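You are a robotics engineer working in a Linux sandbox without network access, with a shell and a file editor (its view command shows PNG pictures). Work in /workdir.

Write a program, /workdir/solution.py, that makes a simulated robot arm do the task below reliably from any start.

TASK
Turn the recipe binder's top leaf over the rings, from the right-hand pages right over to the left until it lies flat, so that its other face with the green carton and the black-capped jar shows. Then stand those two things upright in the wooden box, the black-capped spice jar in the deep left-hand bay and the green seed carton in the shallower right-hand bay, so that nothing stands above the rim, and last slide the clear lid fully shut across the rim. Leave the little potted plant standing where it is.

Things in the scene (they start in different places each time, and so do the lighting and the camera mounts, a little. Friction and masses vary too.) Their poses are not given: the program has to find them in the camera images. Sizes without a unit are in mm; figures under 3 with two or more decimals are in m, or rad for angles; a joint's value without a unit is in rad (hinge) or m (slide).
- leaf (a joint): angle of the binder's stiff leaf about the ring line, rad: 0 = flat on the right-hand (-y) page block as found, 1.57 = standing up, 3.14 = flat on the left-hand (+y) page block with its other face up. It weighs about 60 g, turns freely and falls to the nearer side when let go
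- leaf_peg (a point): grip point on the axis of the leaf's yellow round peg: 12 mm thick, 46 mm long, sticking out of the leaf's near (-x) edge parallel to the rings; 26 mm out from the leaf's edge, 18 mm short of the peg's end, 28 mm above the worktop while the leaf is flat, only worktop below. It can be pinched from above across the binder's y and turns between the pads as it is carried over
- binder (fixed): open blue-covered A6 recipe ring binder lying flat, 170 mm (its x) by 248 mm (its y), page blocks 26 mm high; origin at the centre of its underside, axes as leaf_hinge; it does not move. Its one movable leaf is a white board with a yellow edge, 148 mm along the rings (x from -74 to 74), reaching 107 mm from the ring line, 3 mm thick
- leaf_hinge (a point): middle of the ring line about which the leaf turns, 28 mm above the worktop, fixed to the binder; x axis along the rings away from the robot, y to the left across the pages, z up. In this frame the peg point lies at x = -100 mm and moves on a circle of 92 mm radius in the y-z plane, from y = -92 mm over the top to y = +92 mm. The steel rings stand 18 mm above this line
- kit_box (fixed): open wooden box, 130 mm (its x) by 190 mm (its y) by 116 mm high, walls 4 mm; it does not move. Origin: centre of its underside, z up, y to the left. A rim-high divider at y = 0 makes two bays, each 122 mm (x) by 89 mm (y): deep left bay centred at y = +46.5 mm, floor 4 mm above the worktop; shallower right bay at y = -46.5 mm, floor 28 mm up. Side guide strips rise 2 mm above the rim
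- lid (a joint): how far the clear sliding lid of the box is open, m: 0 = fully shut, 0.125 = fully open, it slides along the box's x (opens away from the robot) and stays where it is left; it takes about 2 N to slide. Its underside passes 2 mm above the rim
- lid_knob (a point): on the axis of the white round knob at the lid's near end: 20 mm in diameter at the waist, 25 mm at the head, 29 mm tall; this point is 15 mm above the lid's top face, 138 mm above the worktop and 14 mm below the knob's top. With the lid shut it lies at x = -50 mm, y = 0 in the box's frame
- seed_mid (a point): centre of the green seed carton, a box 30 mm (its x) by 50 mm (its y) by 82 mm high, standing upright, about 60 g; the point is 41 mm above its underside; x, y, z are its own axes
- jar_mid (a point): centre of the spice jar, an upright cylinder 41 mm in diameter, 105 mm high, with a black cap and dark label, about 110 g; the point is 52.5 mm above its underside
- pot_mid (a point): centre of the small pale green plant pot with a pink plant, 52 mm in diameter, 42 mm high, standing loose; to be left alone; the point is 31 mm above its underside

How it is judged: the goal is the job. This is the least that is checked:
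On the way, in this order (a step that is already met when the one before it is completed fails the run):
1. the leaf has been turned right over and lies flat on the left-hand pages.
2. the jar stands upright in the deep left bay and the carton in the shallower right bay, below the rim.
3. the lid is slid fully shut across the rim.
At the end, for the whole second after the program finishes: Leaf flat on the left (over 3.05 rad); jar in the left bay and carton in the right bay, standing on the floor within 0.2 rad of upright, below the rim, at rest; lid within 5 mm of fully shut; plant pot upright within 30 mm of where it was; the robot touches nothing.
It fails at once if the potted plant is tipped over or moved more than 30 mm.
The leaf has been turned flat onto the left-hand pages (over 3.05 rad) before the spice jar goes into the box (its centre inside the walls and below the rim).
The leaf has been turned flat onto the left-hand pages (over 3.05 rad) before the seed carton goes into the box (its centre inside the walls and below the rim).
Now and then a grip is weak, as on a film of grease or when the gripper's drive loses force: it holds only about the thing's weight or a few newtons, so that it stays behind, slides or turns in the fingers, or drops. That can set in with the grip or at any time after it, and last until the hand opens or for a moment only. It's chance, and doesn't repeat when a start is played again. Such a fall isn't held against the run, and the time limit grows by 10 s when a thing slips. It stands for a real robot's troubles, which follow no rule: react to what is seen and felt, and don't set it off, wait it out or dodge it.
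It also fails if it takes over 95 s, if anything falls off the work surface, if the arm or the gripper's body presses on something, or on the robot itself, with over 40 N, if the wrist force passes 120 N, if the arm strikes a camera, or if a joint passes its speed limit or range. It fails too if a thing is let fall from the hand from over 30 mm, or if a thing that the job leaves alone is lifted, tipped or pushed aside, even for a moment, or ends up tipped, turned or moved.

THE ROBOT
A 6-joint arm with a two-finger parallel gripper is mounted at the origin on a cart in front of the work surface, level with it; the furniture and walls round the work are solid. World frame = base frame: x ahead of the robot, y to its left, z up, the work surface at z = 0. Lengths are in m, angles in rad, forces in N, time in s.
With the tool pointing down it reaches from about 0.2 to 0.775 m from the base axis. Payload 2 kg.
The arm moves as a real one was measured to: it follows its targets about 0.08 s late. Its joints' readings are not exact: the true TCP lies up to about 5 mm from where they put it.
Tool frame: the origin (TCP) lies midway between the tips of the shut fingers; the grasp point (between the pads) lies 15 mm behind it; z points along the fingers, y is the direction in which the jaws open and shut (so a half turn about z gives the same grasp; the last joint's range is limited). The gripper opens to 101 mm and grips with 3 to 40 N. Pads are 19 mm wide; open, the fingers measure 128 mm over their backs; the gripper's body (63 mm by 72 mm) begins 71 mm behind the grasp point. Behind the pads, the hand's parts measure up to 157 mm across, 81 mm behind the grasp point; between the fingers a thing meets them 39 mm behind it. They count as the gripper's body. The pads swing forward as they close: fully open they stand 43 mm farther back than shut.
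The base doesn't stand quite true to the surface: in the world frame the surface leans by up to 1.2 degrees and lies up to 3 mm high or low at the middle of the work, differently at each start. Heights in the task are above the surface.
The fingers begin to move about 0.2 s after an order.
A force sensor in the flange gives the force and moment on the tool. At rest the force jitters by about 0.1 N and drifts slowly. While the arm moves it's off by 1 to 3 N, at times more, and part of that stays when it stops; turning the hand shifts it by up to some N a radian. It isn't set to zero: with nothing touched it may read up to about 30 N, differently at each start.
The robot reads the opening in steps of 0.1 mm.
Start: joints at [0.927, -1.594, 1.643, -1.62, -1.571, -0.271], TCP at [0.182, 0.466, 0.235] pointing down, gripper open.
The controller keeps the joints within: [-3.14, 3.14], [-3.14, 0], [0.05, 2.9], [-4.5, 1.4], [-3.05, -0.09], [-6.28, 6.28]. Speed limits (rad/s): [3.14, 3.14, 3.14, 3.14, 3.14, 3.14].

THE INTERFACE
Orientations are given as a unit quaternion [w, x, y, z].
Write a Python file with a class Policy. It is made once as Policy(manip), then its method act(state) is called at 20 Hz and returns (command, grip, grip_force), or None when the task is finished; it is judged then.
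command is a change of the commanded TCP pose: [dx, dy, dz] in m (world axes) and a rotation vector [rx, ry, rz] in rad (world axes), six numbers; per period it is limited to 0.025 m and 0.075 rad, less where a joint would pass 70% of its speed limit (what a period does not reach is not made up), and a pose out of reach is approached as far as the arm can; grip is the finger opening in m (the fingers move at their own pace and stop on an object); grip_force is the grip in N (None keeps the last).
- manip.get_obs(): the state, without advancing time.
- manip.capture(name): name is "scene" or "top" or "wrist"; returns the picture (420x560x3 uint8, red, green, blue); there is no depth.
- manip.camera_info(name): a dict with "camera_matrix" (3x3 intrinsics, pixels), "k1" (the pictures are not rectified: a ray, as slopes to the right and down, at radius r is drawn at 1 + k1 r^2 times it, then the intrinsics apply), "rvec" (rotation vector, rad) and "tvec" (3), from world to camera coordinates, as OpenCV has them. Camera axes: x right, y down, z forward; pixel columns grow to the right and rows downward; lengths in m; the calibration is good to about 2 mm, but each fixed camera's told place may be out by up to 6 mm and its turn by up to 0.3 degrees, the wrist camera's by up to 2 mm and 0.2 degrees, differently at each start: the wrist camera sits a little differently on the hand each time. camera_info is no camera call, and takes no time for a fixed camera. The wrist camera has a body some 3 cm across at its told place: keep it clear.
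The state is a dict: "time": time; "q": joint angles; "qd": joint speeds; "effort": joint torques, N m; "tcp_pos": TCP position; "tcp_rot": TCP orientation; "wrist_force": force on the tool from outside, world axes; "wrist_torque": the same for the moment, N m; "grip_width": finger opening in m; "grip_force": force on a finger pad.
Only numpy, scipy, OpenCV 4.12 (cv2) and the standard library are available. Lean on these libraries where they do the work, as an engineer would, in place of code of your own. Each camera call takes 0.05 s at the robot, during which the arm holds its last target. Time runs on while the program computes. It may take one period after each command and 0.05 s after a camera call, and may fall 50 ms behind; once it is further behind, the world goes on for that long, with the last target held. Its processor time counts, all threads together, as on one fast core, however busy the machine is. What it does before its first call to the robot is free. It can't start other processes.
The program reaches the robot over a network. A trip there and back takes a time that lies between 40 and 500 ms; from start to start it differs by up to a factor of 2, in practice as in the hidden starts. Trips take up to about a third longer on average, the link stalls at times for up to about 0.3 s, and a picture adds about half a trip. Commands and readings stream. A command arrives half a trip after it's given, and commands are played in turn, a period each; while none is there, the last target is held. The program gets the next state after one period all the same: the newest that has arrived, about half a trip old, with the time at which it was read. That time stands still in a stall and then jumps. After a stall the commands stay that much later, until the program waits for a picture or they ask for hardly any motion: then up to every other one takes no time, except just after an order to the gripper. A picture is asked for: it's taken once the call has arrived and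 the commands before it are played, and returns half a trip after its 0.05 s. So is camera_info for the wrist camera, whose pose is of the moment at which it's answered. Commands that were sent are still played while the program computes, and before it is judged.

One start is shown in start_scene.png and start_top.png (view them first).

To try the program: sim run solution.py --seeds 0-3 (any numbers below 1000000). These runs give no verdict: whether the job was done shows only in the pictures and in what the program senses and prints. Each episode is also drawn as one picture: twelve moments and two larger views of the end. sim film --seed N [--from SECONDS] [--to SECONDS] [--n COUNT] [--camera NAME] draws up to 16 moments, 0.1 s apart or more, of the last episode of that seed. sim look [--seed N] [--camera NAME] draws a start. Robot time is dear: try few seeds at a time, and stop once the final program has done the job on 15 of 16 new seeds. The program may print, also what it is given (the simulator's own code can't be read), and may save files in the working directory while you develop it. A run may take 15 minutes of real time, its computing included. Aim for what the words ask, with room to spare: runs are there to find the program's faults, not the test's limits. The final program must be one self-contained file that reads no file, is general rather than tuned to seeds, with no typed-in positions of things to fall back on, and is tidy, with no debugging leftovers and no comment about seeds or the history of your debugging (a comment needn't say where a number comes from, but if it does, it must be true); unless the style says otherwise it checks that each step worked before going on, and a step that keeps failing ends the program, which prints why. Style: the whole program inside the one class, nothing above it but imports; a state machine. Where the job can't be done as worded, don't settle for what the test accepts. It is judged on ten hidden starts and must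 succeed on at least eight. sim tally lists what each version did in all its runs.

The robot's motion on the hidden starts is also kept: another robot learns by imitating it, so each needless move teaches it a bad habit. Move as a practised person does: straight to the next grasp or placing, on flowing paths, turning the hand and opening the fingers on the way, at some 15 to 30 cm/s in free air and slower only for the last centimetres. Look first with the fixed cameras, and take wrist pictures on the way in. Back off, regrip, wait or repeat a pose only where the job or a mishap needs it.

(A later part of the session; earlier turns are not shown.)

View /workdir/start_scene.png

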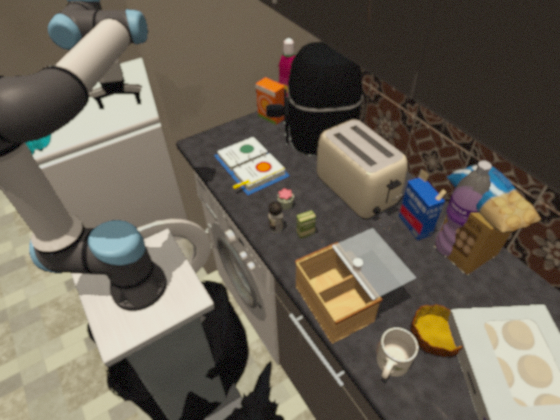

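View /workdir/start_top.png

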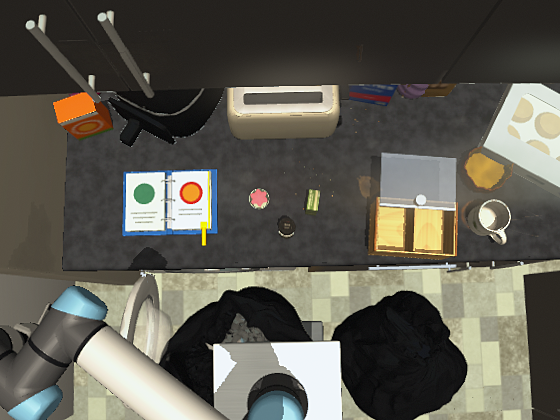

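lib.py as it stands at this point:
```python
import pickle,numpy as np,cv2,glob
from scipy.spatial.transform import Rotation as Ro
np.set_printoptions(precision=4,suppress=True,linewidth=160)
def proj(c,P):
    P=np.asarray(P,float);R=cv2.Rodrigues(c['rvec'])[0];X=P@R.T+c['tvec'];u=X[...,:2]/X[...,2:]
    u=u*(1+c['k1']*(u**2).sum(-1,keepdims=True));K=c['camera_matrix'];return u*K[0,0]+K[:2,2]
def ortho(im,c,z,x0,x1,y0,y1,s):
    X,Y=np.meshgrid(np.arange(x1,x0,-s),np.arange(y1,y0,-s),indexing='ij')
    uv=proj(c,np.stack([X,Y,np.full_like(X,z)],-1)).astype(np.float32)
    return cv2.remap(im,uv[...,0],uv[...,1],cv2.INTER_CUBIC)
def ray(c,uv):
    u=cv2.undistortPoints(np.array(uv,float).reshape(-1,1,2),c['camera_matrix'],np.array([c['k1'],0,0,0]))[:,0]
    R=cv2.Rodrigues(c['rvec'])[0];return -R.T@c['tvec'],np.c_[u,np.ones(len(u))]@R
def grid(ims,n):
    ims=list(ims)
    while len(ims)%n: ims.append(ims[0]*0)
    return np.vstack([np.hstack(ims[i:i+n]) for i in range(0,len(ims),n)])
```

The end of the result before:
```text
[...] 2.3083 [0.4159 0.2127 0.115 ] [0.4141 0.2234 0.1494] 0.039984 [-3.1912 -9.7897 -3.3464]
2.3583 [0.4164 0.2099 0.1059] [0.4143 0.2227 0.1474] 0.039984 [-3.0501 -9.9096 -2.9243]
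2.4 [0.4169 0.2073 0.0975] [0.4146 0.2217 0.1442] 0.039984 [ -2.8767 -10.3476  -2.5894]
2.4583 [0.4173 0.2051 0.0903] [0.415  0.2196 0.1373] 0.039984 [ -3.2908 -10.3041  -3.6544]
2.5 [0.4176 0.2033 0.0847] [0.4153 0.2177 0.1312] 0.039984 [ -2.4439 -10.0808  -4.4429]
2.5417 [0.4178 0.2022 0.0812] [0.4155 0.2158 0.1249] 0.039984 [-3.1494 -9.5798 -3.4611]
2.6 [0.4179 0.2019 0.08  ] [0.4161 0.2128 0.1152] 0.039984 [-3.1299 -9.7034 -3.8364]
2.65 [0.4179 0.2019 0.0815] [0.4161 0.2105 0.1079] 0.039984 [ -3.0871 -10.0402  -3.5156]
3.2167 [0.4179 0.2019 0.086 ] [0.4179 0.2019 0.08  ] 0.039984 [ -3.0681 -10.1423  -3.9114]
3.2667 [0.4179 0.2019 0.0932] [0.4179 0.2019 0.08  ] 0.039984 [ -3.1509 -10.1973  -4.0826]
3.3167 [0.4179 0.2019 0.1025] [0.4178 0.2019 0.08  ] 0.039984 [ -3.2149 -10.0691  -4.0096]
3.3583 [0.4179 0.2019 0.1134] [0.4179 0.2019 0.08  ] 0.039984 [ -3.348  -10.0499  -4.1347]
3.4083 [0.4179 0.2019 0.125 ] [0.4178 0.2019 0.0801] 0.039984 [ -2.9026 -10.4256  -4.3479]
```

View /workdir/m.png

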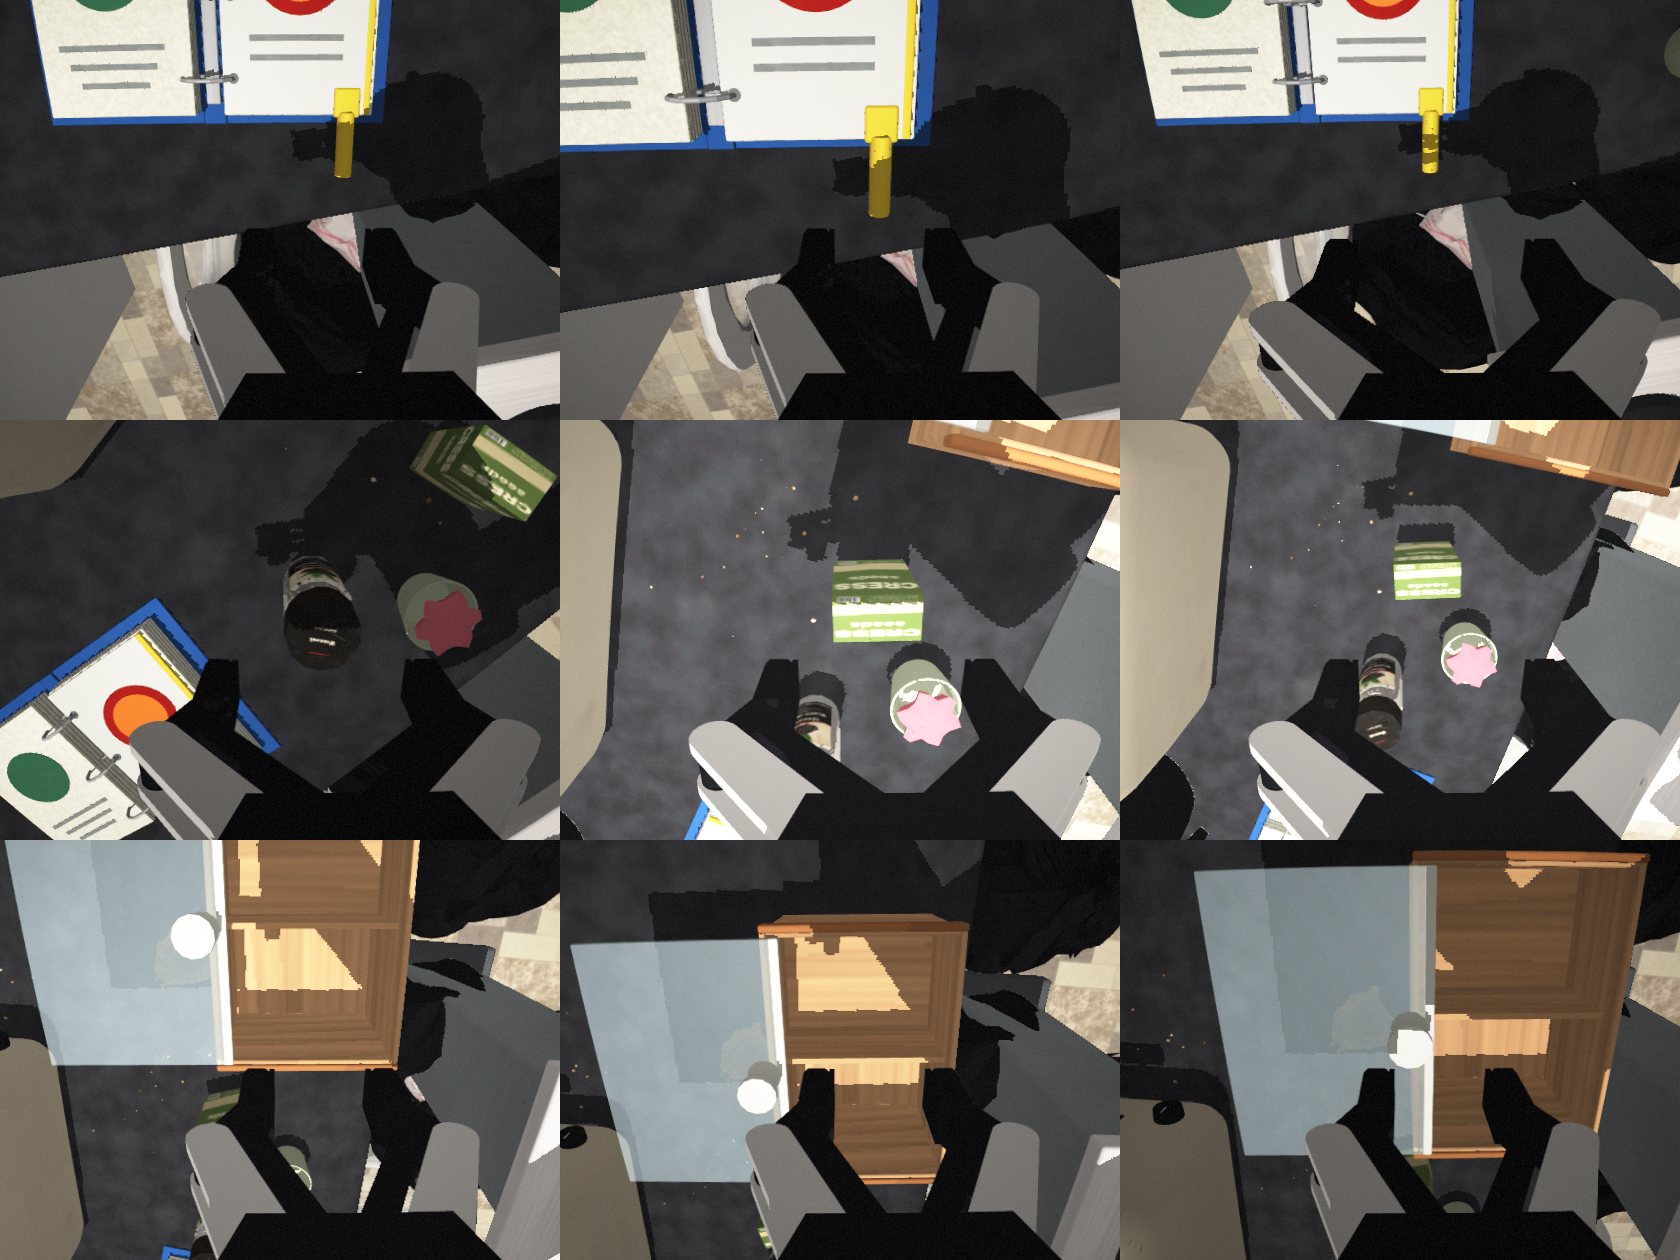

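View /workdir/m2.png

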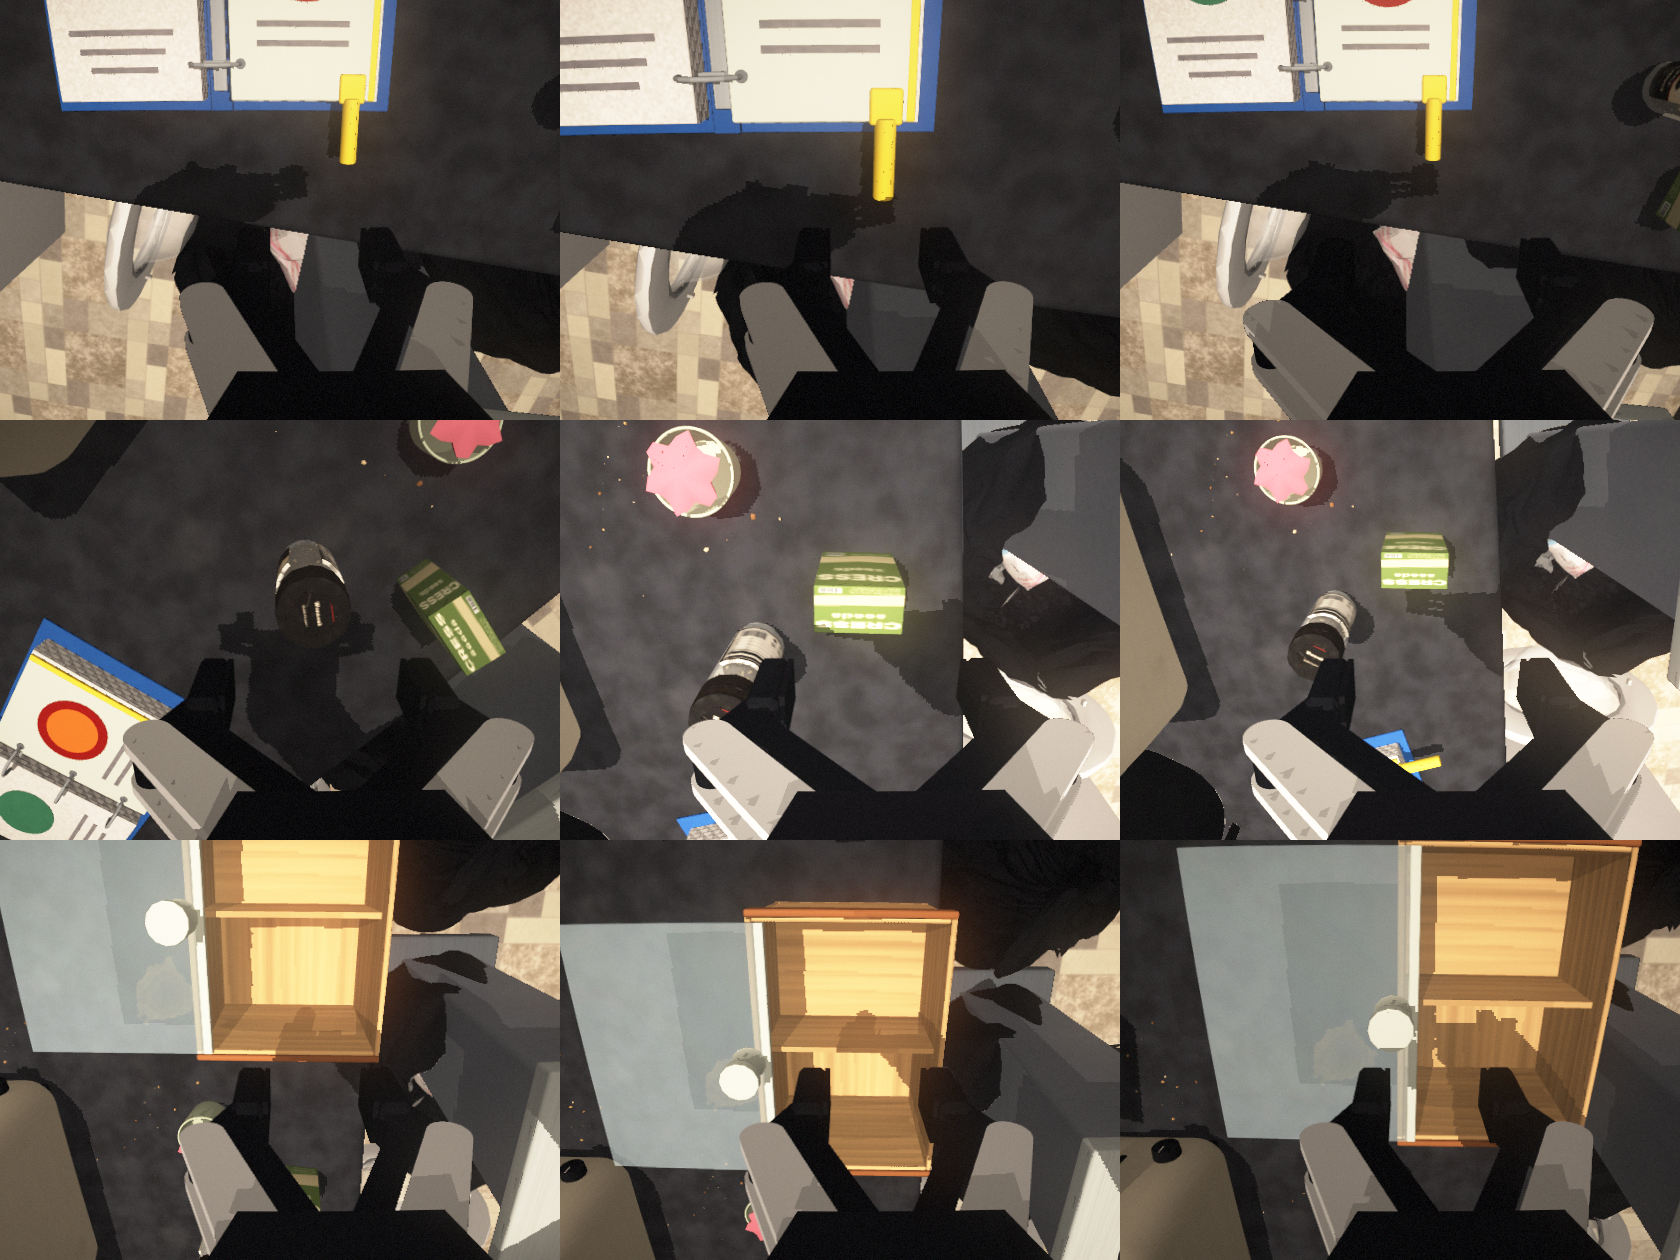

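```bash
cd /workdir; python3 -c "
from lib import *
o=[]
for f in sorted(glob.glob('data/s*.pkl')):
    D,L,_=pickle.load(open(f,'rb'))
    for k in (4,5,7):
        a=D[k][0];f=cv2.GaussianBlur(a.astype(np.float32),(0,0),1)+8
        w=np.log(f[...,0]/f[...,2])
        o+=[np.uint8(np.clip(100+w*(600 if k==4 else 200),0,255))[...,None].repeat(3,2)]
        if k==4:o+=[np.uint8(np.clip(a*3.,0,255))]
cv2.imwrite('m.png',grid(o,4)[...,::-1])
"
```

View /workdir/m.png

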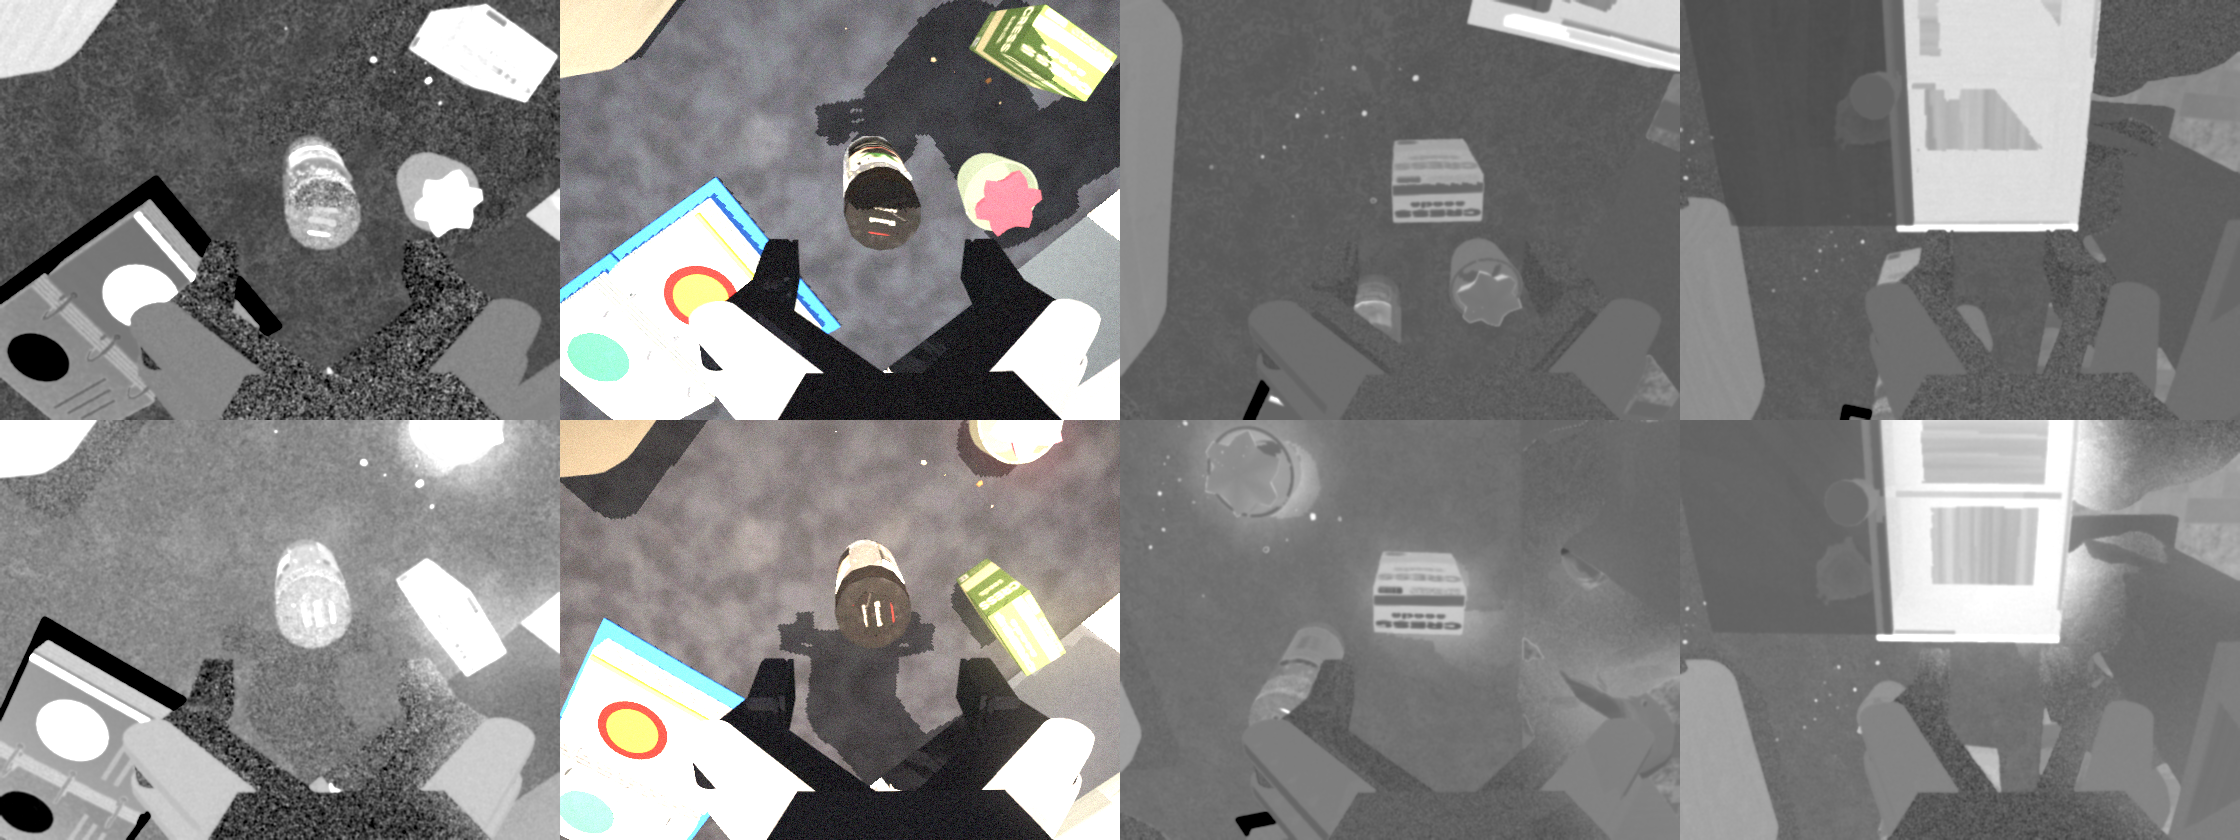

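```bash
cd /workdir; python3 -c "
from lib import *
o=[]
D,L,_=pickle.load(open('data/s2556.pkl','rb'))
for k in (9,5):
  for x in (.007,.015):
    im,c,st=D[k];Rt=Ro.from_quat(st['tcp_rot'],scalar_first=True).as_matrix()
    Y,Z=np.meshgrid(np.arange(-.08,.08,.0002),np.arange(-.1,.01,.0002))
    uv=proj(c,np.stack([Y*0+x,Y,Z],-1)@Rt.T+st['tcp_pos']).astype(np.float32)
    a=np.uint8(255*(cv2.remap(im,uv[...,0],uv[...,1],1)/255)**.5)
    a[::50]=(255,0,0);a[:,::50]=(255,0,0);a[500]=a[:,400][0]=(0,255,0);a[:,400]=(0,255,0);o.append(a)
cv2.imwrite('m.png',grid(o,2)[...,::-1])
"
```

View /workdir/m.png

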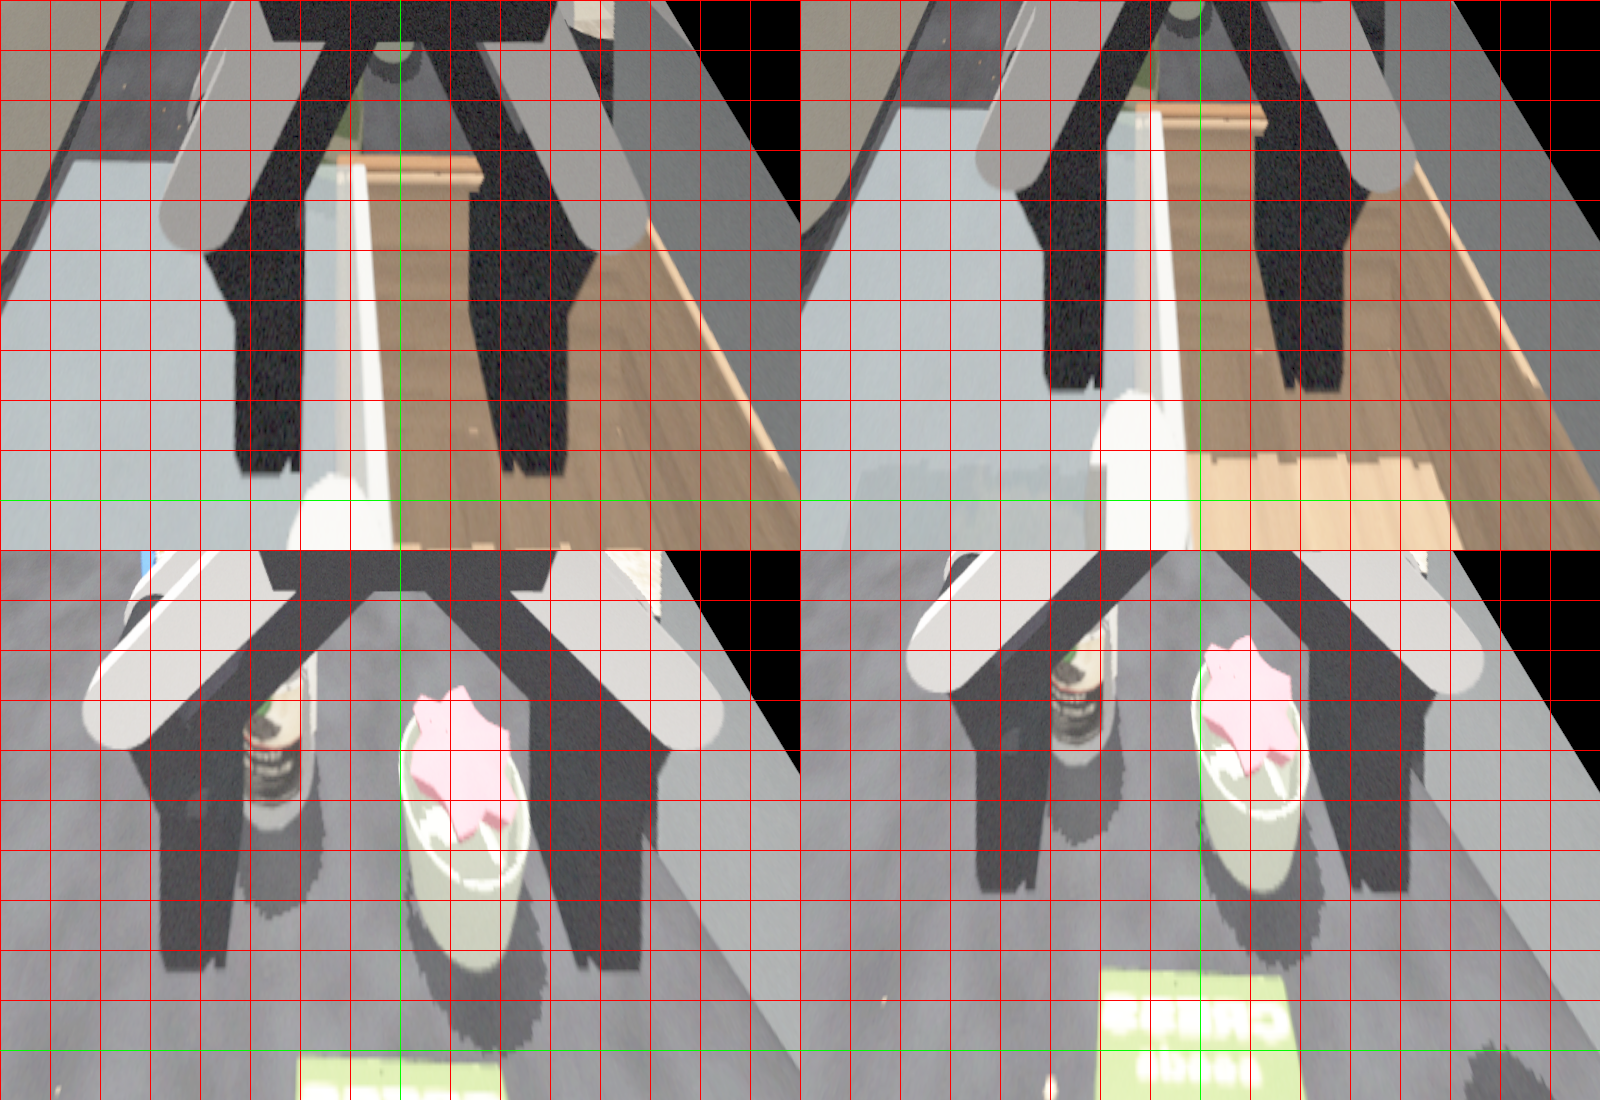

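```bash
cd /workdir; mkdir -p src; cat > src/a_head.py <<'E'
import itertools
from types import SimpleNamespace

import cv2
import numpy as np
from scipy import ndimage
from scipy.optimize import least_squares
from scipy.spatial.transform import Rotation


class Policy:
    """Turns the binder's leaf, packs the jar and the carton, and shuts the lid.

    A state machine: each state is a generator that yields one command a period
    and returns the next state. Poses are 4x4 matrices in the world frame.
    """

    # Binder, in its own frame.
    COVER = (0.085, 0.124)
    PEG_X, PEG_CIRCLE, HINGE_Z, PEG_WIDTH = -0.100, 0.092, 0.028, 0.012
    # Box, in its own frame.
    BOX_X, BOX_Y, RIM, WALL, BAY_Y = 0.065, 0.095, 0.116, 0.004, 0.0465
    LID_TOP, KNOB_X, KNOB_TOP, KNOB_WIDTH = 0.123, -0.050, 0.152, 0.025
    # Motion.
    PERIOD, FAST, NEAR, CREEP, TURN_RATE, ACCEL = 0.05, 0.28, 0.10, 0.02, 1.1, 0.9
    GRASP_DEPTH, CARRY_GAP = 0.027, 0.030
    FIRM, LIGHT = 25.0, 8.0
    TRIES = 4
    # Weights on log red, green and blue; those that sum to zero ignore shadows.
    WARM, COOL, GREEN, LEAFY = (1, 0, -1), (-1, 0, 1), (0, 1, -1), (-1, 1, 0)
    BRIGHT = (0.4, 0.3, 0.3)

E
cat > src/d_vision.py <<'E'
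    # ---------------------------------------------------------------- geometry

    @staticmethod
    def pose(position=(0, 0, 0), yaw=0.0, pitch=0.0, roll=0.0):
        pose = np.eye(4)
        pose[:3, :3] = Rotation.from_euler("ZYX", [yaw, pitch, roll]).as_matrix()
        pose[:3, 3] = position
        return pose

    def down(self, position, yaw=0.0):
        """The hand pointing down, its camera side towards `yaw`, its jaws across that."""
        return self.pose(position, yaw, roll=np.pi)

    @staticmethod
    def raised(pose, height):
        pose = pose.copy()
        pose[2, 3] += height
        return pose

    @staticmethod
    def yaw(pose):
        return np.arctan2(pose[1, 0], pose[0, 0])

    @staticmethod
    def to_world(pose, points):
        return np.asarray(points) @ pose[:3, :3].T + pose[:3, 3]

    @staticmethod
    def to_local(pose, points):
        return (np.asarray(points) - pose[:3, 3]) @ pose[:3, :3]

    @staticmethod
    def cuboid(xs, ys, zs):
        return np.array(list(itertools.product(xs, ys, zs)))

    @staticmethod
    def cylinder(radius, heights):
        angles = np.linspace(0, 2 * np.pi, 20, endpoint=False)
        return np.array([(radius * np.cos(a), radius * np.sin(a), z) for z in heights for a in angles])

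    # ------------------------------------------------------------------ vision

    def calibration(self, name):
        """A camera's lens and its pose, which for the wrist camera is relative to the hand."""
        info = self.manip.camera_info(name)
        inverse = self.pose(np.ravel(info["tvec"]))
        inverse[:3, :3] = Rotation.from_rotvec(np.ravel(info["rvec"])).as_matrix()
        if name == "wrist":
            inverse = inverse @ self.measured()
        return SimpleNamespace(matrix=np.array(info["camera_matrix"]), k1=info["k1"],
                               pose=np.linalg.inv(inverse))

    def look(self, name):
        """Takes a picture; `clear` marks the pixels that the hand does not hide."""
        image = self.manip.capture(name)
        self.state = self.manip.get_obs()
        view = SimpleNamespace(**vars(self.cameras[name]), log=np.log(image + np.float32(6)),
                               clear=np.ones(image.shape[:2], np.uint8))
        if name == "wrist":
            hand = self.measured()
            view.pose = hand @ view.pose
            for part in self.hand_parts(self.state["grip_width"]):
                self.hide(view, self.to_world(hand, part))
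        return view

    def hide(self, view, points):
        hull = cv2.convexHull(np.int32(self.project(view, points)))
        cv2.fillConvexPoly(view.clear, hull, 0)
        cv2.polylines(view.clear, [hull], True, 0, 14)

    def project(self, view, points):
        local = self.to_local(view.pose, points)
        slope = local[..., :2] / np.maximum(local[..., 2:], 0.02)
        slope *= 1 + view.k1 * np.minimum((slope ** 2).sum(-1, keepdims=True), 1.5)
        return slope * np.diag(view.matrix)[:2] + view.matrix[:2, 2]

    @staticmethod
    def sample(image, pixels):
        return cv2.remap(image, np.float32(pixels), None, cv2.INTER_LINEAR)

    def plan_view(self, view, height):
        """The picture laid on a level plane over the worktop: 2 mm cells, white-balanced."""
        x, y = np.meshgrid(np.arange(0.33, 0.67, 0.002), np.arange(-0.6, 0.6, 0.002))
        cells = np.dstack([x, y, np.full_like(x, height)])
        colour = cv2.blur(self.sample(view.log, self.project(view, cells)), (3, 3))
        return cells, colour - np.median(colour[::4, ::4], axis=(0, 1))

    @staticmethod
    def blobs(cells, mask, thinnest):
        """The centre, long side, short side and heading of the long side of each patch."""
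        mask = cv2.morphologyEx(np.uint8(mask), cv2.MORPH_OPEN, np.ones((thinnest, thinnest)))
        for contour in cv2.findContours(mask, cv2.RETR_EXTERNAL, cv2.CHAIN_APPROX_SIMPLE)[0]:
            if cv2.contourArea(contour) > 40:
                points = np.float32(cells[contour[:, 0, 1], contour[:, 0, 0], :2])
                centre, (a, b), angle = cv2.minAreaRect(points)
                heading = np.radians((angle + 90 * (a < b) + 90) % 180 - 90)
                yield SimpleNamespace(centre=centre, size=np.array([max(a, b), min(a, b)]), heading=heading)

    def blob_of_size(self, cells, mask, thinnest, size):
        def misfit(blob):
            return np.abs(np.log(blob.size / size)).max()
        return min((b for b in self.blobs(cells, mask, thinnest) if misfit(b) < 0.45), key=misfit, default=None)

    def outline(self, view, pose, corners, colour, keep=None):
        """Points on a convex solid's silhouette, in its frame, and their outward image normals."""
        pixels = self.project(view, self.to_world(pose, corners))
        ring = cv2.convexHull(np.float32(pixels), returnPoints=False)[:, 0]
        ring = np.append(ring, ring[0])
        sides = np.diff(pixels[ring], axis=0)
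        lengths = np.linalg.norm(sides, axis=1)
        ends = np.cumsum(lengths)
        stations = (np.arange(90) + 0.5) / 90 * ends[-1]
        side = np.searchsorted(ends, stations)
        share = ((ends[side] - stations) / lengths[side])[:, None]
        points = share * corners[ring[side]] + (1 - share) * corners[ring[side + 1]]
        normals = sides[side][:, ::-1] * (1, -1) / lengths[side, None]
        kept = keep(points) if keep else slice(None)
        return points[kept], normals[kept], np.tile(colour, (90, 1))[kept]

    def contrast(self, view, pixels, normals, colours):
        """How much more of its colour lies just inside each pixel than just outside."""
        inside, outside = pixels - 1.5 * normals[:, None], pixels + 1.5 * normals[:, None]
        step = ((self.sample(view.smooth, inside) - self.sample(view.smooth, outside)) * colours[:, None]).sum(-1)
        seen = self.sample(view.usable, pixels) > 0
        return step * seen, seen

    def fit(self, view, pose, parts, reach, slack, edge):
        """Moves a model onto the picture's edges; returns its pose and the share of edges matched.

        parts: arguments to outline(); reach: how far off the model may be; slack: the
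        expected error in height and in yaw; edge: the contrast of a clear edge.
        """
        view.smooth = cv2.GaussianBlur(view.log, (0, 0), 0.9)
        view.usable = np.pad(view.clear[3:-3, 3:-3], 3)

        def moved(change):
            result = self.pose(yaw=change[3]) @ pose
            result[:3, 3] = pose[:3, 3] + change[:3]
            return result

        def residuals(change, points, normals, found):
            misses = ((self.project(view, self.to_world(moved(change), points)) - found) * normals).sum(1)
            softened = np.sign(misses) * np.sqrt(np.log1p(misses ** 2))
            return np.append(0.5 * softened, change / spread)

        spread = np.array([reach, reach, *slack])
        change, share = np.zeros(4), 0.0
        span = reach * view.matrix[0, 0] / np.linalg.norm(view.pose[:3, 3] - pose[:3, 3])
        for rough, band in ((True, min(7, span)), (False, 4), (False, 2.5)):
            outlines = [self.outline(view, moved(change), *part) for part in parts]
            points, normals, colours = map(np.vstack, zip(*outlines))
            pixels = self.project(view, self.to_world(moved(change), points))
            if rough:
                shifts = np.array(list(itertools.product(np.linspace(-span, span, 25), repeat=2)))
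                steps, _ = self.contrast(view, pixels[:, None] + shifts, normals, colours)
                pixels += shifts[np.tanh(steps / edge / 2).sum(0).argmax()]
            probes = pixels[:, None] + np.linspace(-band, band, 29)[:, None] * normals[:, None]
            steps, seen = self.contrast(view, probes, normals, colours)
            found = probes[np.arange(len(probes)), steps.argmax(1)]
            good = seen.all(1) & (steps.max(1) > edge / 2)
            if good.sum() < 12:
                return pose, 0.0
            result = least_squares(residuals, change, x_scale=spread, method="lm", ftol=1e-3,
                                   args=(points[good], normals[good], found[good]))
            change = result.x
            share = (np.abs(result.fun[:-4]) < 0.6).sum() / seen.all(1).sum()
        return moved(change), share

    def fit_binder(self, view, guess, height_slack, side=-1):
        """Fits the cover together with the peg, lying on the right (-1) or on the left (+1)."""
        x, y = self.COVER
        cover = self.cuboid((-x, x), (-y, y), (0, 0.002))
        parts = [(cover, self.COOL), self.peg_part(side)]
        return self.fit(view, guess, parts, 0.02, (height_slack, 0.05), 0.3)

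    def peg_part(self, side):
        peg = self.cylinder(self.PEG_WIDTH / 2, (-0.018, 0.026))[:, ::-1]
        peg += self.PEG_X, side * self.PEG_CIRCLE, self.HINGE_Z
        return peg, self.WARM, lambda points: points[:, 0] < -self.COVER[0]

    def fit_box(self, view, guess, height_slack):
        """Fits the near and side walls; the lid hides the far one."""
        walls = self.cuboid((-self.BOX_X, self.BOX_X), (-self.BOX_Y, self.BOX_Y), (0, self.RIM))
        guides = self.cuboid((-self.BOX_X, self.BOX_X), (-self.GUIDE_Y, self.GUIDE_Y), (self.RIM + 0.002,))
        part = np.vstack([walls, guides]), self.WARM, lambda points: points[:, 0] < self.BOX_X - 0.005
        return self.fit(view, guess, [part], 0.02, (height_slack, 0.05), 0.3)

    def lid_opening(self, view, guess):
        """How far the lid is open, from where its knob is seen; None if it is not seen."""
        knob = self.box @ self.pose((self.KNOB_X + guess, 0, self.KNOB_TOP))
        part = self.cylinder(self.KNOB_WIDTH / 2, (0,)), self.BRIGHT
        knob, share = self.fit(view, knob, [part], 0.012, (1e-4, 1e-4), 0.1)
        x, y, _ = self.to_local(self.box, knob[:3, 3])
        return x - self.KNOB_X if share > 0.5 and abs(y) < 0.006 else None

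E
cat > t1.py <<'E'
from lib import *
import time
exec(open('src/a_head.py').read()+open('src/d_vision.py').read())
class M:
    def capture(s,n): return s.d[0]
    def camera_info(s,n): return s.d[1]
    def get_obs(s): return s.d[2]
class T(Policy):
    GUIDE_Y=.098
    def measured(s):
        p=s.pose(s.state['tcp_pos']);p[:3,:3]=Ro.from_quat(s.state['tcp_rot'],scalar_first=True).as_matrix();return p
    def hand_parts(s,w): return [s.cuboid((-.012,.012),(k*w/2,k*(w/2+.028)),(-.005,-.09)) for k in (-1,1)]
    def v(s,n,d):
        s.manip=M();s.manip.d=d;s.state=d[2];s.cameras={n:s.calibration(n)};v=s.look(n);v.im=cv2.resize(d[0],None,fx=2,fy=2,interpolation=cv2.INTER_LINEAR);return v
    def fit(s,view,pose,parts,*a):
        t=time.time();p,q=super().fit(view,pose,parts,*a);print('  fit',p[:3,3],round(s.yaw(p),3),'moved',p[:3,3]-pose[:3,3],round(q,2),round(time.time()-t,3))
        for pt in parts:
            for u in s.project(view,s.to_world(p,s.outline(view,p,*pt)[0])): cv2.circle(view.im,tuple(np.int32((u*2+.5)*8)),10,(255,0,255),-1,cv2.LINE_AA,3)
        return p,q
P=T();O=[]
for f in sorted(glob.glob('data/s*.pkl')):
    D,L,o=pickle.load(open(f,'rb'));g={k:P.pose((*v[:2],0),v[2]) for k,v in o.items()}
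    jar=[(P.cylinder(.0205,(0,.105)),P.WARM)];car=[(P.cuboid((-.025,.025),(-.015,.015),(0,.082)),P.GREEN)]
    v=P.v('top',D[0]);print('top')
    b,_=P.fit_binder(v,g['binder'],1e-4);P.box=x=P.fit_box(v,g['box'],1e-4)[0];print(P.lid_opening(v,.117))
    j=P.fit(v,g['jar'],jar,.015,(1e-4,1e-4),.1)[0];c=P.fit(v,g['carton'],car,.015,(1e-4,.2),.2)[0]
    for k in range(1,10):
        v=P.v('wrist',D[k]);print(k)
        if k<4:P.fit_binder(v,b,.008)
        elif k==4:P.fit(v,j,jar,.02,(.008,1e-4),.1)
        elif k<7:P.fit(v,c,car,.02,(.008,.2),.2)
        else: P.box=P.fit_box(v,x,.008)[0];print(P.lid_opening(v,.117))
        if k in(1,4,5,8):O.append(v.im[:720,60:1000])
cv2.imwrite('m.png',grid(O[:4],2)[...,::-1]);cv2.imwrite('m2.png',grid(O[4:],2)[...,::-1])
E
python3 t1.py
```

View /workdir/m2.png

```text
top
  fit [0.5271 0.2526 0.    ] -0.194 moved [ 0.0143 -0.003   0.    ] 0.99 0.033
  fit [ 0.4408 -0.2976  0.    ] 0.067 moved [ 0.0046 -0.004   0.    ] 1.0 0.014
  fit [ 0.509  -0.2935  0.152 ] 0.067 moved [ 0.0013 -0.0004 -0.    ] 0.96 0.019
0.11825807092332265
  fit [ 0.5099  0.022  -0.    ] 0.0 moved [-0.0031  0.001  -0.    ] 1.0 0.013
  fit [ 0.5    -0.1027 -0.    ] 0.269 moved [ 0.0021 -0.0004 -0.    ] 1.0 0.016
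1
  fit [0.5226 0.2505 0.0118] -0.195 moved [-0.0046 -0.0021  0.0118] 0.99 0.029
2
  fit [0.5199 0.2511 0.0047] -0.19 moved [-0.0072 -0.0015  0.0047] 0.99 0.028
3
  fit [0.519  0.2516 0.0102] -0.191 moved [-0.0082 -0.001   0.0102] 0.9 0.02
4
  fit [0.5057 0.0205 0.0008] 0.0 moved [-0.0042 -0.0015  0.0008] 0.8 0.014
5
  fit [ 0.4952 -0.1033 -0.0009] 0.271 moved [-0.0048 -0.0006 -0.0009] 0.86 0.012
6
  fit [ 0.495  -0.0989  0.    ] 0.285 moved [-0.0049  0.0037  0.    ] 0.94 0.014
7
  fit [ 0.4353 -0.299   0.0001] 0.063 moved [-0.0055 -0.0014  0.0001] 1.0 0.011
  fit [ 0.504  -0.2973  0.1521] 0.063 moved [ 0.0018 -0.0025  0.    ] 1.0 0.011
0.11862342752877884
8
  fit [ 0.4404 -0.2994  0.0045] 0.068 moved [-0.0004 -0.0018  0.0045] 0.9 0.012
  fit [ 0.5059 -0.2955  0.1565] 0.068 moved [-0.0014 -0.0007  0.    ] 1.0 0.011
0.11556494583786596
9
  fit [ 0.4447 -0.2946  0.0061] 0.069 moved [0.0039 0.0029 0.0061] 1.0 0.013
  fit [ 0.5082 -0.2891  0.1581] 0.069 moved [-0.0033  0.0009 -0.    ] 0.51 0.015
0.11375247469223178
top
  fit [0.5144 0.3133 0.    ] 0.179 moved [0.0143 0.0033 0.    ] 1.0 0.025
  fit [ 0.4162 -0.3229  0.    ] -0.019 moved [ 0.0029 -0.0054  0.    ] 1.0 0.009
  fit [ 0.4864 -0.3244  0.152 ] -0.019 moved [ 0.0032 -0.0002 -0.    ] 0.89 0.01
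0.12021552870105505
  fit [ 0.4993  0.0272 -0.    ] -0.0 moved [-0.0007  0.0002 -0.    ] 1.0 0.01
  fit [ 0.4177 -0.0236  0.    ] -0.139 moved [ 0.001  -0.0002  0.    ] 1.0 0.011
1
  fit [0.52   0.3048 0.0032] 0.174 moved [ 0.0056 -0.0084  0.0032] 0.99 0.02
2
  fit [ 0.5175  0.3066 -0.0007] 0.181 moved [ 0.0031 -0.0067 -0.0007] 0.99 0.02
3
  fit [0.5167 0.3076 0.0077] 0.183 moved [ 0.0023 -0.0057  0.0077] 0.97 0.017
4
  fit [ 0.505   0.0216 -0.002 ] 0.0 moved [ 0.0057 -0.0057 -0.002 ] 0.78 0.013
5
  fit [ 0.423  -0.0298 -0.001 ] -0.156 moved [ 0.0054 -0.0061 -0.001 ] 0.88 0.013
6
  fit [ 0.4236 -0.029   0.0008] -0.13 moved [ 0.0059 -0.0053  0.0008] 0.9 0.014
7
  fit [ 0.4276 -0.33   -0.001 ] -0.026 moved [ 0.0114 -0.0071 -0.001 ] 0.92 0.012
  fit [ 0.4945 -0.3341  0.151 ] -0.026 moved [-0.     -0.0023 -0.    ] 1.0 0.011
0.11703863156227044
8
  fit [ 0.426  -0.3338  0.006 ] -0.03 moved [ 0.0098 -0.0109  0.006 ] 0.78 0.011
  fit [ 0.4919 -0.3354  0.158 ] -0.03 moved [-0.0011  0.0004 -0.    ] 1.0 0.01
0.11591991587156363
9
  fit [ 0.426  -0.3236 -0.0008] -0.03 moved [ 0.0099 -0.0007 -0.0008] 0.88 0.012
  fit [ 0.4959 -0.3274  0.1512] -0.03 moved [ 0.0029 -0.0018 -0.    ] 0.94 0.012
0.11994573728382757
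```

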